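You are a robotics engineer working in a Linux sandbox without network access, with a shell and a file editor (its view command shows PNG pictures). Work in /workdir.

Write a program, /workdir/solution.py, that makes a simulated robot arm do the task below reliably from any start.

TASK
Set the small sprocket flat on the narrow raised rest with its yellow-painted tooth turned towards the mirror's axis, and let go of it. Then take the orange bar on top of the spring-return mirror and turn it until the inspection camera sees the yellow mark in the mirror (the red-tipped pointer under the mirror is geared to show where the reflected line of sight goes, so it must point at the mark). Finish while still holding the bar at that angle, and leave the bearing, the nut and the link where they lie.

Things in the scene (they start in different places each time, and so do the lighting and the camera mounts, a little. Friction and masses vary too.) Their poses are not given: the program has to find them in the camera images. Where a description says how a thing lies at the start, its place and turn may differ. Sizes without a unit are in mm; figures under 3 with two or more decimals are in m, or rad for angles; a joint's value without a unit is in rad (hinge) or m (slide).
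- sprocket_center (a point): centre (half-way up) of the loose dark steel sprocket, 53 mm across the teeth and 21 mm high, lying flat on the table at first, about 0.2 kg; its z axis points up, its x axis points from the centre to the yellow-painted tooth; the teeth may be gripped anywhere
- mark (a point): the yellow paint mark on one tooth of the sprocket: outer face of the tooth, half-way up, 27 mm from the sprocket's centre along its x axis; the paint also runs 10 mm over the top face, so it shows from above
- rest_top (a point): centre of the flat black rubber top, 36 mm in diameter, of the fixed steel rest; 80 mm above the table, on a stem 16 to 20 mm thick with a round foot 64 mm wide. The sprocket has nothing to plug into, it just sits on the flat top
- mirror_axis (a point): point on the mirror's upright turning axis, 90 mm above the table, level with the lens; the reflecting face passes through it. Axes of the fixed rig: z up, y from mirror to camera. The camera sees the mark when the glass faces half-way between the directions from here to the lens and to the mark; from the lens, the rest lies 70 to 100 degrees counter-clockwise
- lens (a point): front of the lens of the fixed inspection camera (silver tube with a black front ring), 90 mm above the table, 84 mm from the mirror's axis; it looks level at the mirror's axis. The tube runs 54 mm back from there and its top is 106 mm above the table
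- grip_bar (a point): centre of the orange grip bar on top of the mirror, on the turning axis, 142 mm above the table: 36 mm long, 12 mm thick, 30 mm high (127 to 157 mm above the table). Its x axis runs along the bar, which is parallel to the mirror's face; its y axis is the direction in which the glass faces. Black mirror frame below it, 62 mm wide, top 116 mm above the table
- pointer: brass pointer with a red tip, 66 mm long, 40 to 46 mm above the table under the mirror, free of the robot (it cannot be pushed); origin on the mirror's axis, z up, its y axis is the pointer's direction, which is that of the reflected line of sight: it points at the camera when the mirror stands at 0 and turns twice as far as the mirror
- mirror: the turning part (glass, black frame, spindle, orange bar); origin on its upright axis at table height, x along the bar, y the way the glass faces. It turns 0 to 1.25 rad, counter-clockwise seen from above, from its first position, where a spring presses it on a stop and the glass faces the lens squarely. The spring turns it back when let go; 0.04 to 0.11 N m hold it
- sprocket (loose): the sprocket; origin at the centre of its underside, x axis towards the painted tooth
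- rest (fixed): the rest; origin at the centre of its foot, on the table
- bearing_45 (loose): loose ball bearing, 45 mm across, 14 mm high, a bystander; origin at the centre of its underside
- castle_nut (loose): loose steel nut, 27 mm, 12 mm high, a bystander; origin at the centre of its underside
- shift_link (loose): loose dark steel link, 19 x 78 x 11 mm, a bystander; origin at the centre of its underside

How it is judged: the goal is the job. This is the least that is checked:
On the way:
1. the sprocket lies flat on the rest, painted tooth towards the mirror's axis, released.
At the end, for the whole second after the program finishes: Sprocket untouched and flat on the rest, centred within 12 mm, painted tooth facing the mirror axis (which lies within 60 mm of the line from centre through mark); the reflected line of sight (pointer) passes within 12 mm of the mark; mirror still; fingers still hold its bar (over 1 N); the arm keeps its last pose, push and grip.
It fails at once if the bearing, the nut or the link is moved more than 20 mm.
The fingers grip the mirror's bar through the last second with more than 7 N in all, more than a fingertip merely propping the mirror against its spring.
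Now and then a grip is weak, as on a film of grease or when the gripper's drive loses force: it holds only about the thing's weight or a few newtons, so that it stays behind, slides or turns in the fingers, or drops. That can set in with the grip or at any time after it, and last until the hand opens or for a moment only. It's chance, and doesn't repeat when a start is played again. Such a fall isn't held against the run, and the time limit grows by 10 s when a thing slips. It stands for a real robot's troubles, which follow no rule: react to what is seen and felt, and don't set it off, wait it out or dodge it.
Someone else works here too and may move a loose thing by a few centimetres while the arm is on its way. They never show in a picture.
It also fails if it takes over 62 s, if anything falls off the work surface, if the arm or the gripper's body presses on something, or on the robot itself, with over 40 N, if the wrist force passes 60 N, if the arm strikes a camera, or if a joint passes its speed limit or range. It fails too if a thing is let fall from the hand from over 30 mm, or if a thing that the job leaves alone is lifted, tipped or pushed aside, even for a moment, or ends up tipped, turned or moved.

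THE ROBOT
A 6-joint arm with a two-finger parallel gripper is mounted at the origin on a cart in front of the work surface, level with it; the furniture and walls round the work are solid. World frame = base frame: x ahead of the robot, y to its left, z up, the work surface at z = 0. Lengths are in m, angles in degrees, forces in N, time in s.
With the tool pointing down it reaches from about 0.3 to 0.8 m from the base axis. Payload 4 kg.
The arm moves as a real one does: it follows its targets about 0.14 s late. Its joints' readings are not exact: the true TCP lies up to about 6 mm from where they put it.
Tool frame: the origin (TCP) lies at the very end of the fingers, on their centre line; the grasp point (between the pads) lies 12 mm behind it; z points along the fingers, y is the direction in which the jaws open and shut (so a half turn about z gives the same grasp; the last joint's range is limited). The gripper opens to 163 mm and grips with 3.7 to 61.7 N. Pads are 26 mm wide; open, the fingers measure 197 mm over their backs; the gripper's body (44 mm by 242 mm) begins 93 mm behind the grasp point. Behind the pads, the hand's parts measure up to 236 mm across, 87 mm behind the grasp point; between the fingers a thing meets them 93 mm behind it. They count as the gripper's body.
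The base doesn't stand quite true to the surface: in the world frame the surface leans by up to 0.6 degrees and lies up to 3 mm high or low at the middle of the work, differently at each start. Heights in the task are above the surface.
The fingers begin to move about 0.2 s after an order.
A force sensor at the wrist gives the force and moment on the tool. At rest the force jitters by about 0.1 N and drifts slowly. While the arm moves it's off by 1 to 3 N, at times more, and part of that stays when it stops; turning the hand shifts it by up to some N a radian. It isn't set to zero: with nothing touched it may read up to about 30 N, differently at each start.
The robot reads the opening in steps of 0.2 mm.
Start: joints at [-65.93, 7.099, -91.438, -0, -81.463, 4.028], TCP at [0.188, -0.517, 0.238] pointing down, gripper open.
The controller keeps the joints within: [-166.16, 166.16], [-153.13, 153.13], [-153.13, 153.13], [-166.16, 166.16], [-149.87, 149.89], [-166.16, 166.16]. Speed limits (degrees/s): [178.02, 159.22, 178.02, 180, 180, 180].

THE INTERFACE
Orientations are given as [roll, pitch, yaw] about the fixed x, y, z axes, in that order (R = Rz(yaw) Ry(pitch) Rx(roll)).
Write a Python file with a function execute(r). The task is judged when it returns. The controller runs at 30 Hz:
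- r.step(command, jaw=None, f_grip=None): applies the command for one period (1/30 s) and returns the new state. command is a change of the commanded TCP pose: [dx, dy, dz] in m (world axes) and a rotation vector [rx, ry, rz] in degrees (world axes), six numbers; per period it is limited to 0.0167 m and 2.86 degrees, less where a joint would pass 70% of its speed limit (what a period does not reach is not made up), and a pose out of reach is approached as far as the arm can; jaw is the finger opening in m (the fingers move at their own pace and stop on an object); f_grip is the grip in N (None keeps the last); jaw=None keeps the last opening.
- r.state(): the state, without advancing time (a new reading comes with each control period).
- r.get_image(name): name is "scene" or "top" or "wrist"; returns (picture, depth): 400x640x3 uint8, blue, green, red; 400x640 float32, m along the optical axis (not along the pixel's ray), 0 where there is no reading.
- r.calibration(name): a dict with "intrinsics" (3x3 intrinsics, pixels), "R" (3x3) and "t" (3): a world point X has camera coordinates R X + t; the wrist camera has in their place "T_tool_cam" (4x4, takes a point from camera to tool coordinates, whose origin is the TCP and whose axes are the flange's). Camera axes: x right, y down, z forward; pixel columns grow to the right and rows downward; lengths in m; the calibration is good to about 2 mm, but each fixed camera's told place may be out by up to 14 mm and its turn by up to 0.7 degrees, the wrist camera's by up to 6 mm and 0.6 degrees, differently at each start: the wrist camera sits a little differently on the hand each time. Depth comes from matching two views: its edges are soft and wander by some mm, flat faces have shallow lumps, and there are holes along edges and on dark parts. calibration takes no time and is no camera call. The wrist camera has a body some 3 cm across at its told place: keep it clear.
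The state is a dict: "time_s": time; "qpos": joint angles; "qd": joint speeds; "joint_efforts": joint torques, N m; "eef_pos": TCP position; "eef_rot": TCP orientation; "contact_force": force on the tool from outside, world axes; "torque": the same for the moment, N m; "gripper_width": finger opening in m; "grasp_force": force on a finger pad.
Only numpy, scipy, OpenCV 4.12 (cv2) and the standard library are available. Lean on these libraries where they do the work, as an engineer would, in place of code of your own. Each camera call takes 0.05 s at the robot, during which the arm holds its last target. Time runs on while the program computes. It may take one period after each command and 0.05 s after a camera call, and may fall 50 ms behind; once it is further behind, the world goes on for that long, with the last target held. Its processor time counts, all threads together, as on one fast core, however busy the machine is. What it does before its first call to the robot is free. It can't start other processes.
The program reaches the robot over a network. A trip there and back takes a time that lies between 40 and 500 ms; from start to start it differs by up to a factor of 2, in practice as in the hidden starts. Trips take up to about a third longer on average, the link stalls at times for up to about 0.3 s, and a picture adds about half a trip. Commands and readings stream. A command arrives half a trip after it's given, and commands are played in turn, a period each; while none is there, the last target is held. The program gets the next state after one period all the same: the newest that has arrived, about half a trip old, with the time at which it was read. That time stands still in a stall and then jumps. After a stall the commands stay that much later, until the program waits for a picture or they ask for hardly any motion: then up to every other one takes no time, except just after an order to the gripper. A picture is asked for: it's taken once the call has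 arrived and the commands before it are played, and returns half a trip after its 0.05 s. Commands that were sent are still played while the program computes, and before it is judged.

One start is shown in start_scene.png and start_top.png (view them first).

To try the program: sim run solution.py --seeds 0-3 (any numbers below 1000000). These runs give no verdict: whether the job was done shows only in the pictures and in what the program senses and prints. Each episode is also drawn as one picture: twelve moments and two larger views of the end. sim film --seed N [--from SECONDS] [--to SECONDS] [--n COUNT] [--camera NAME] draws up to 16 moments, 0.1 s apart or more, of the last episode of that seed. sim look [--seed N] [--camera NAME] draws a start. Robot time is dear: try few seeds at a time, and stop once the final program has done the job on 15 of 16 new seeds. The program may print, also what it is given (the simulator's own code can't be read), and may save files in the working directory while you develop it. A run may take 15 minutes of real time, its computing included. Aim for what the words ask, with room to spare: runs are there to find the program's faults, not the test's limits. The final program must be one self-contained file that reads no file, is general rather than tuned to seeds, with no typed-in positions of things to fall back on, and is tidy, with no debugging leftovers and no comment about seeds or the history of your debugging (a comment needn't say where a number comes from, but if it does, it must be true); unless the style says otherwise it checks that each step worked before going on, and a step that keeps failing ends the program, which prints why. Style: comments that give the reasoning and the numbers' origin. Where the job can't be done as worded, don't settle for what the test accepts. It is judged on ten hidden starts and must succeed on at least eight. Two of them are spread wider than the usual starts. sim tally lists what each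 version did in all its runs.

View /workdir/start_scene.png

View /workdir/start_top.png

```bash
cd /workdir; ls -la; sim --help; sim run --help; sim look --help; sim film --help; nproc; python3 -c "import numpy,scipy,cv2;print(numpy.__version__,scipy.__version__,cv2.__version__)"
```

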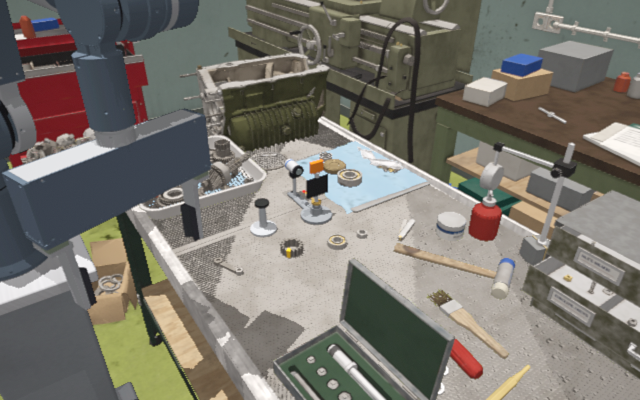

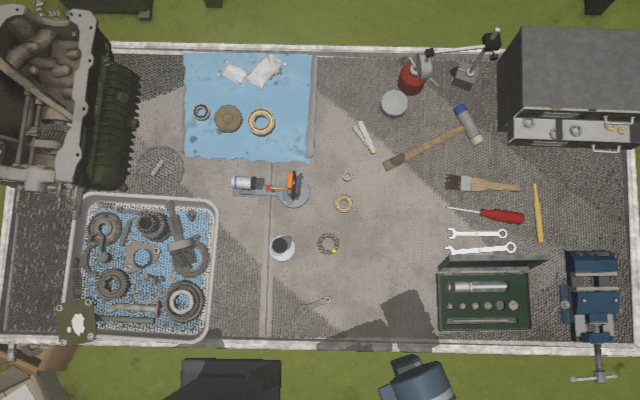

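```text
total 832
drwxr-xr-x  3 agent agent   4096 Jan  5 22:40 .
drwxr-xr-x 23 root  root    4096 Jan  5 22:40 ..
drwxr-xr-x  2 agent agent   4096 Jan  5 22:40 pics
-rw-r--r--  1 agent agent 387084 Jan  1  1970 start_scene.png
-rw-r--r--  1 agent agent 448913 Jan  1  1970 start_top.png
usage: sim [-h] {run,look,film,tally} ...

positional arguments:
  {run,look,film,tally}

options:
  -h, --help            show this help message and exit
usage: sim run [-h] [--seeds SEEDS] [--film] program

positional arguments:
  program

options:
  -h, --help     show this help message and exit
  --seeds SEEDS
  --film
usage: sim look [-h] [--seed SEED] [--camera CAMERA]

options:
  -h, --help       show this help message and exit
  --seed SEED
  --camera CAMERA
usage: sim film [-h] [--seed SEED] [--from START] [--to STOP] [--n N]
                [--camera CAMERA]

options:
  -h, --help       show this help message and exit
  --seed SEED
  --from START
  --to STOP
  --n N
  --camera CAMERA
4
2.3.5 1.16.1 4.12.0
```

```bash
cd /workdir; ls -la . pics; sim tally; for s in 1 2 3 4 5 6; do sim look --seed $s --camera top; done; sim look --seed 1 --camera wrist
```

```text
.:
total 832
drwxr-xr-x  3 agent agent   4096 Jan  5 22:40 .
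drwxr-xr-x 23 root  root    4096 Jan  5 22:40 ..
drwxr-xr-x  2 agent agent   4096 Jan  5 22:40 pics
-rw-r--r--  1 agent agent 387084 Jan  1  1970 start_scene.png
-rw-r--r--  1 agent agent 448913 Jan  1  1970 start_top.png

pics:
total 8
drwxr-xr-x 2 agent agent 4096 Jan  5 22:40 .
drwxr-xr-x 3 agent agent 4096 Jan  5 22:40 ..
no runs yet
picture: /workdir/pics/look_1.png
picture: /workdir/pics/look_2.png
picture: /workdir/pics/look_3.png
picture: /workdir/pics/look_4.png
picture: /workdir/pics/look_5.png
picture: /workdir/pics/look_6.png
picture: /workdir/pics/look_7.png
```

```bash
cd /workdir; python3 -c "
import cv2,numpy as np
I=[cv2.imread(f'pics/look_{i}.png') for i in range(1,8)];print([i.shape for i in I])
cv2.imwrite('m.png',np.vstack([np.hstack(I[0:2]),np.hstack(I[2:4]),np.hstack(I[4:6])]))"
```

View /workdir/m.png

View /workdir/pics/look_7.png

```text
[(400, 640, 3), (400, 640, 3), (400, 640, 3), (400, 640, 3), (400, 640, 3), (400, 640, 3), (400, 640, 3)]
```

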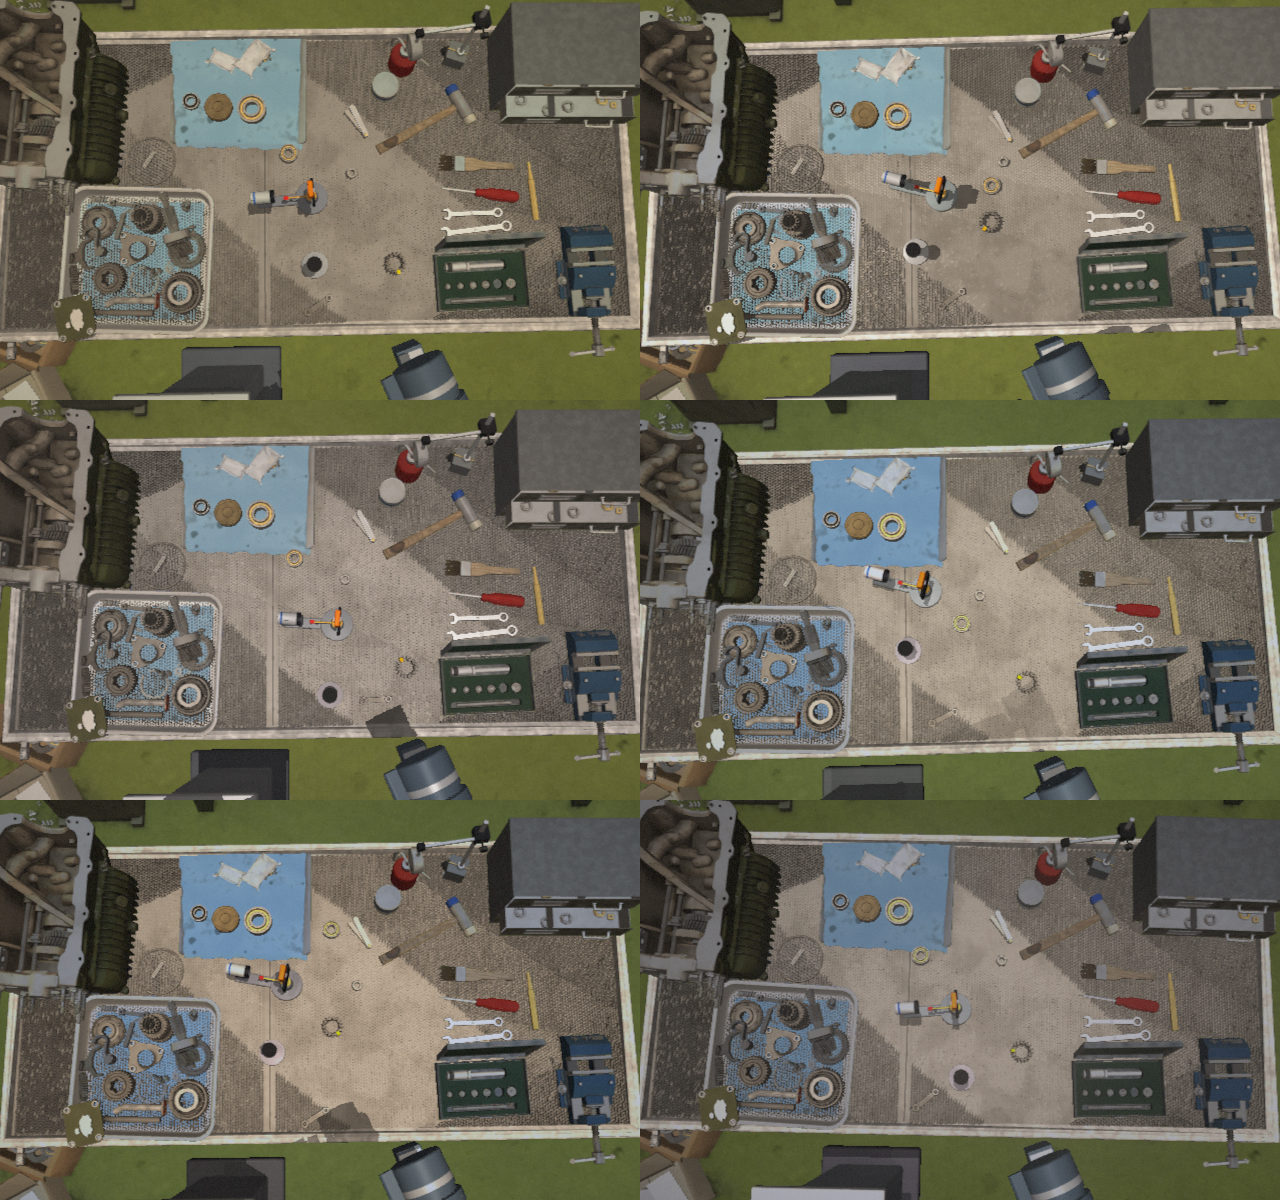

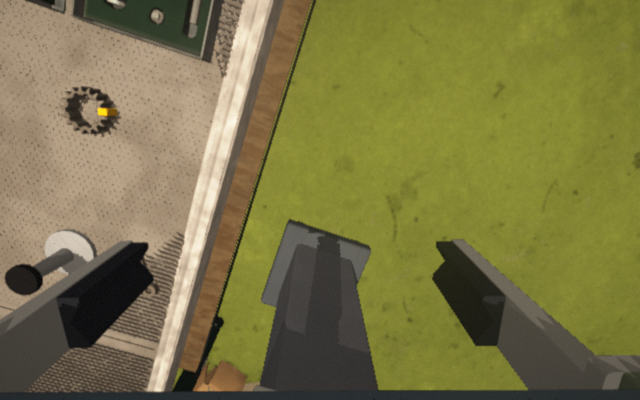

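```bash
cd /workdir; mkdir -p d; cat > p0.py <<'E'
import numpy as np,pickle,time
def execute(r):
    np.set_printoptions(precision=4,suppress=True)
    D={}
    print(r.state())
    for n in ("top","scene","wrist"):
        c=r.calibration(n);print(n,c)
        D[n]=(r.get_image(n),c,r.state());print(r.state()['time_s'])
    for i in range(5): print(r.step([0]*6)['time_s'])
    pickle.dump(D,open('d/p0_%d.pkl'%(time.time()*1000%1e8),'wb'))
E
sim run p0.py --seeds 1; ls d
```

```text
seed 1: ran (2.05 s)
  peaks (forces smoothed over 0.04 s; joint_speed as a share of its limit): {'wrist_N': 0.03, 'joint_speed': 0.0}
  printed:
    {'time_s': 0.0, 'qpos': array([-65.9303,   7.1253, -91.4447,   0.0019, -81.4629,   4.0285]), 'qd': array([-0.0044,  0.0028,  0.0053,  0.0349,  0.0635,  0.0076]), 'joint_efforts': array([  0.2181, -28.9022,  30.2659,  -0.8454,   0.0197,   0.0077]), 'eef_pos': array([ 0.1885, -0.5166,  0.2382]), 'eef_rot': array([179.9996,   0.0329, -69.959 ]), 'contact_force': array([ 0.7644, -4.8402, -2.1998]), 'torque': array([0.0203, 0.0033, 0.0116]), 'grasp_force': 0.0, 'gripper_width': 0.163296}
    top {'intrinsics': array([[579.442 ,   0.    , 327.9526],
           [  0.    , 579.442 , 204.3289],
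           [  0.    ,   0.    ,   1.    ]]), 'R': array([[-0.0189, -0.9998, -0.0002],
           [-0.9934,  0.0188, -0.1129],
           [ 0.1129, -0.0019, -0.9936]]), 't': array([-0.3263,  0.5844,  1.3441])}
    0.1333
    scene {'intrinsics': array([[476.1166,   0.    , 321.8069],
           [  0.    , 476.1166, 199.3568],
           [  0.    ,   0.    ,   1.    ]]), 'R': array([[ 0.8321, -0.5545, -0.0102],
           [-0.3034, -0.4398, -0.8453],
           [ 0.4642,  0.7065, -0.5342]]), 't': array([-0.7019,  0.1273,  1.0777])}
    0.3
    wrist {'intrinsics': array([[328.9906,   0.    , 319.4839],
           [  0.    , 328.9906, 201.6809],
           [  0.    ,   0.    ,   1.    ]]), 'T_tool_cam': array([[-0.    , -0.9587, -0.2844,  0.0829],
           [ 1.    ,  0.0001, -0.0005,  0.0107],
           [ 0.0005, -0.2844,  0.9587, -0.1742],
           [ 0.    ,  0.    ,  0.    ,  1.    ]])}
    0.4917
    0.525
    0.5583
    0.5917
    0.625
    0.65
seed 1 drawn, picture: /workdir/pics/film_1_1.png
1 run
p0_14263781.pkl
```

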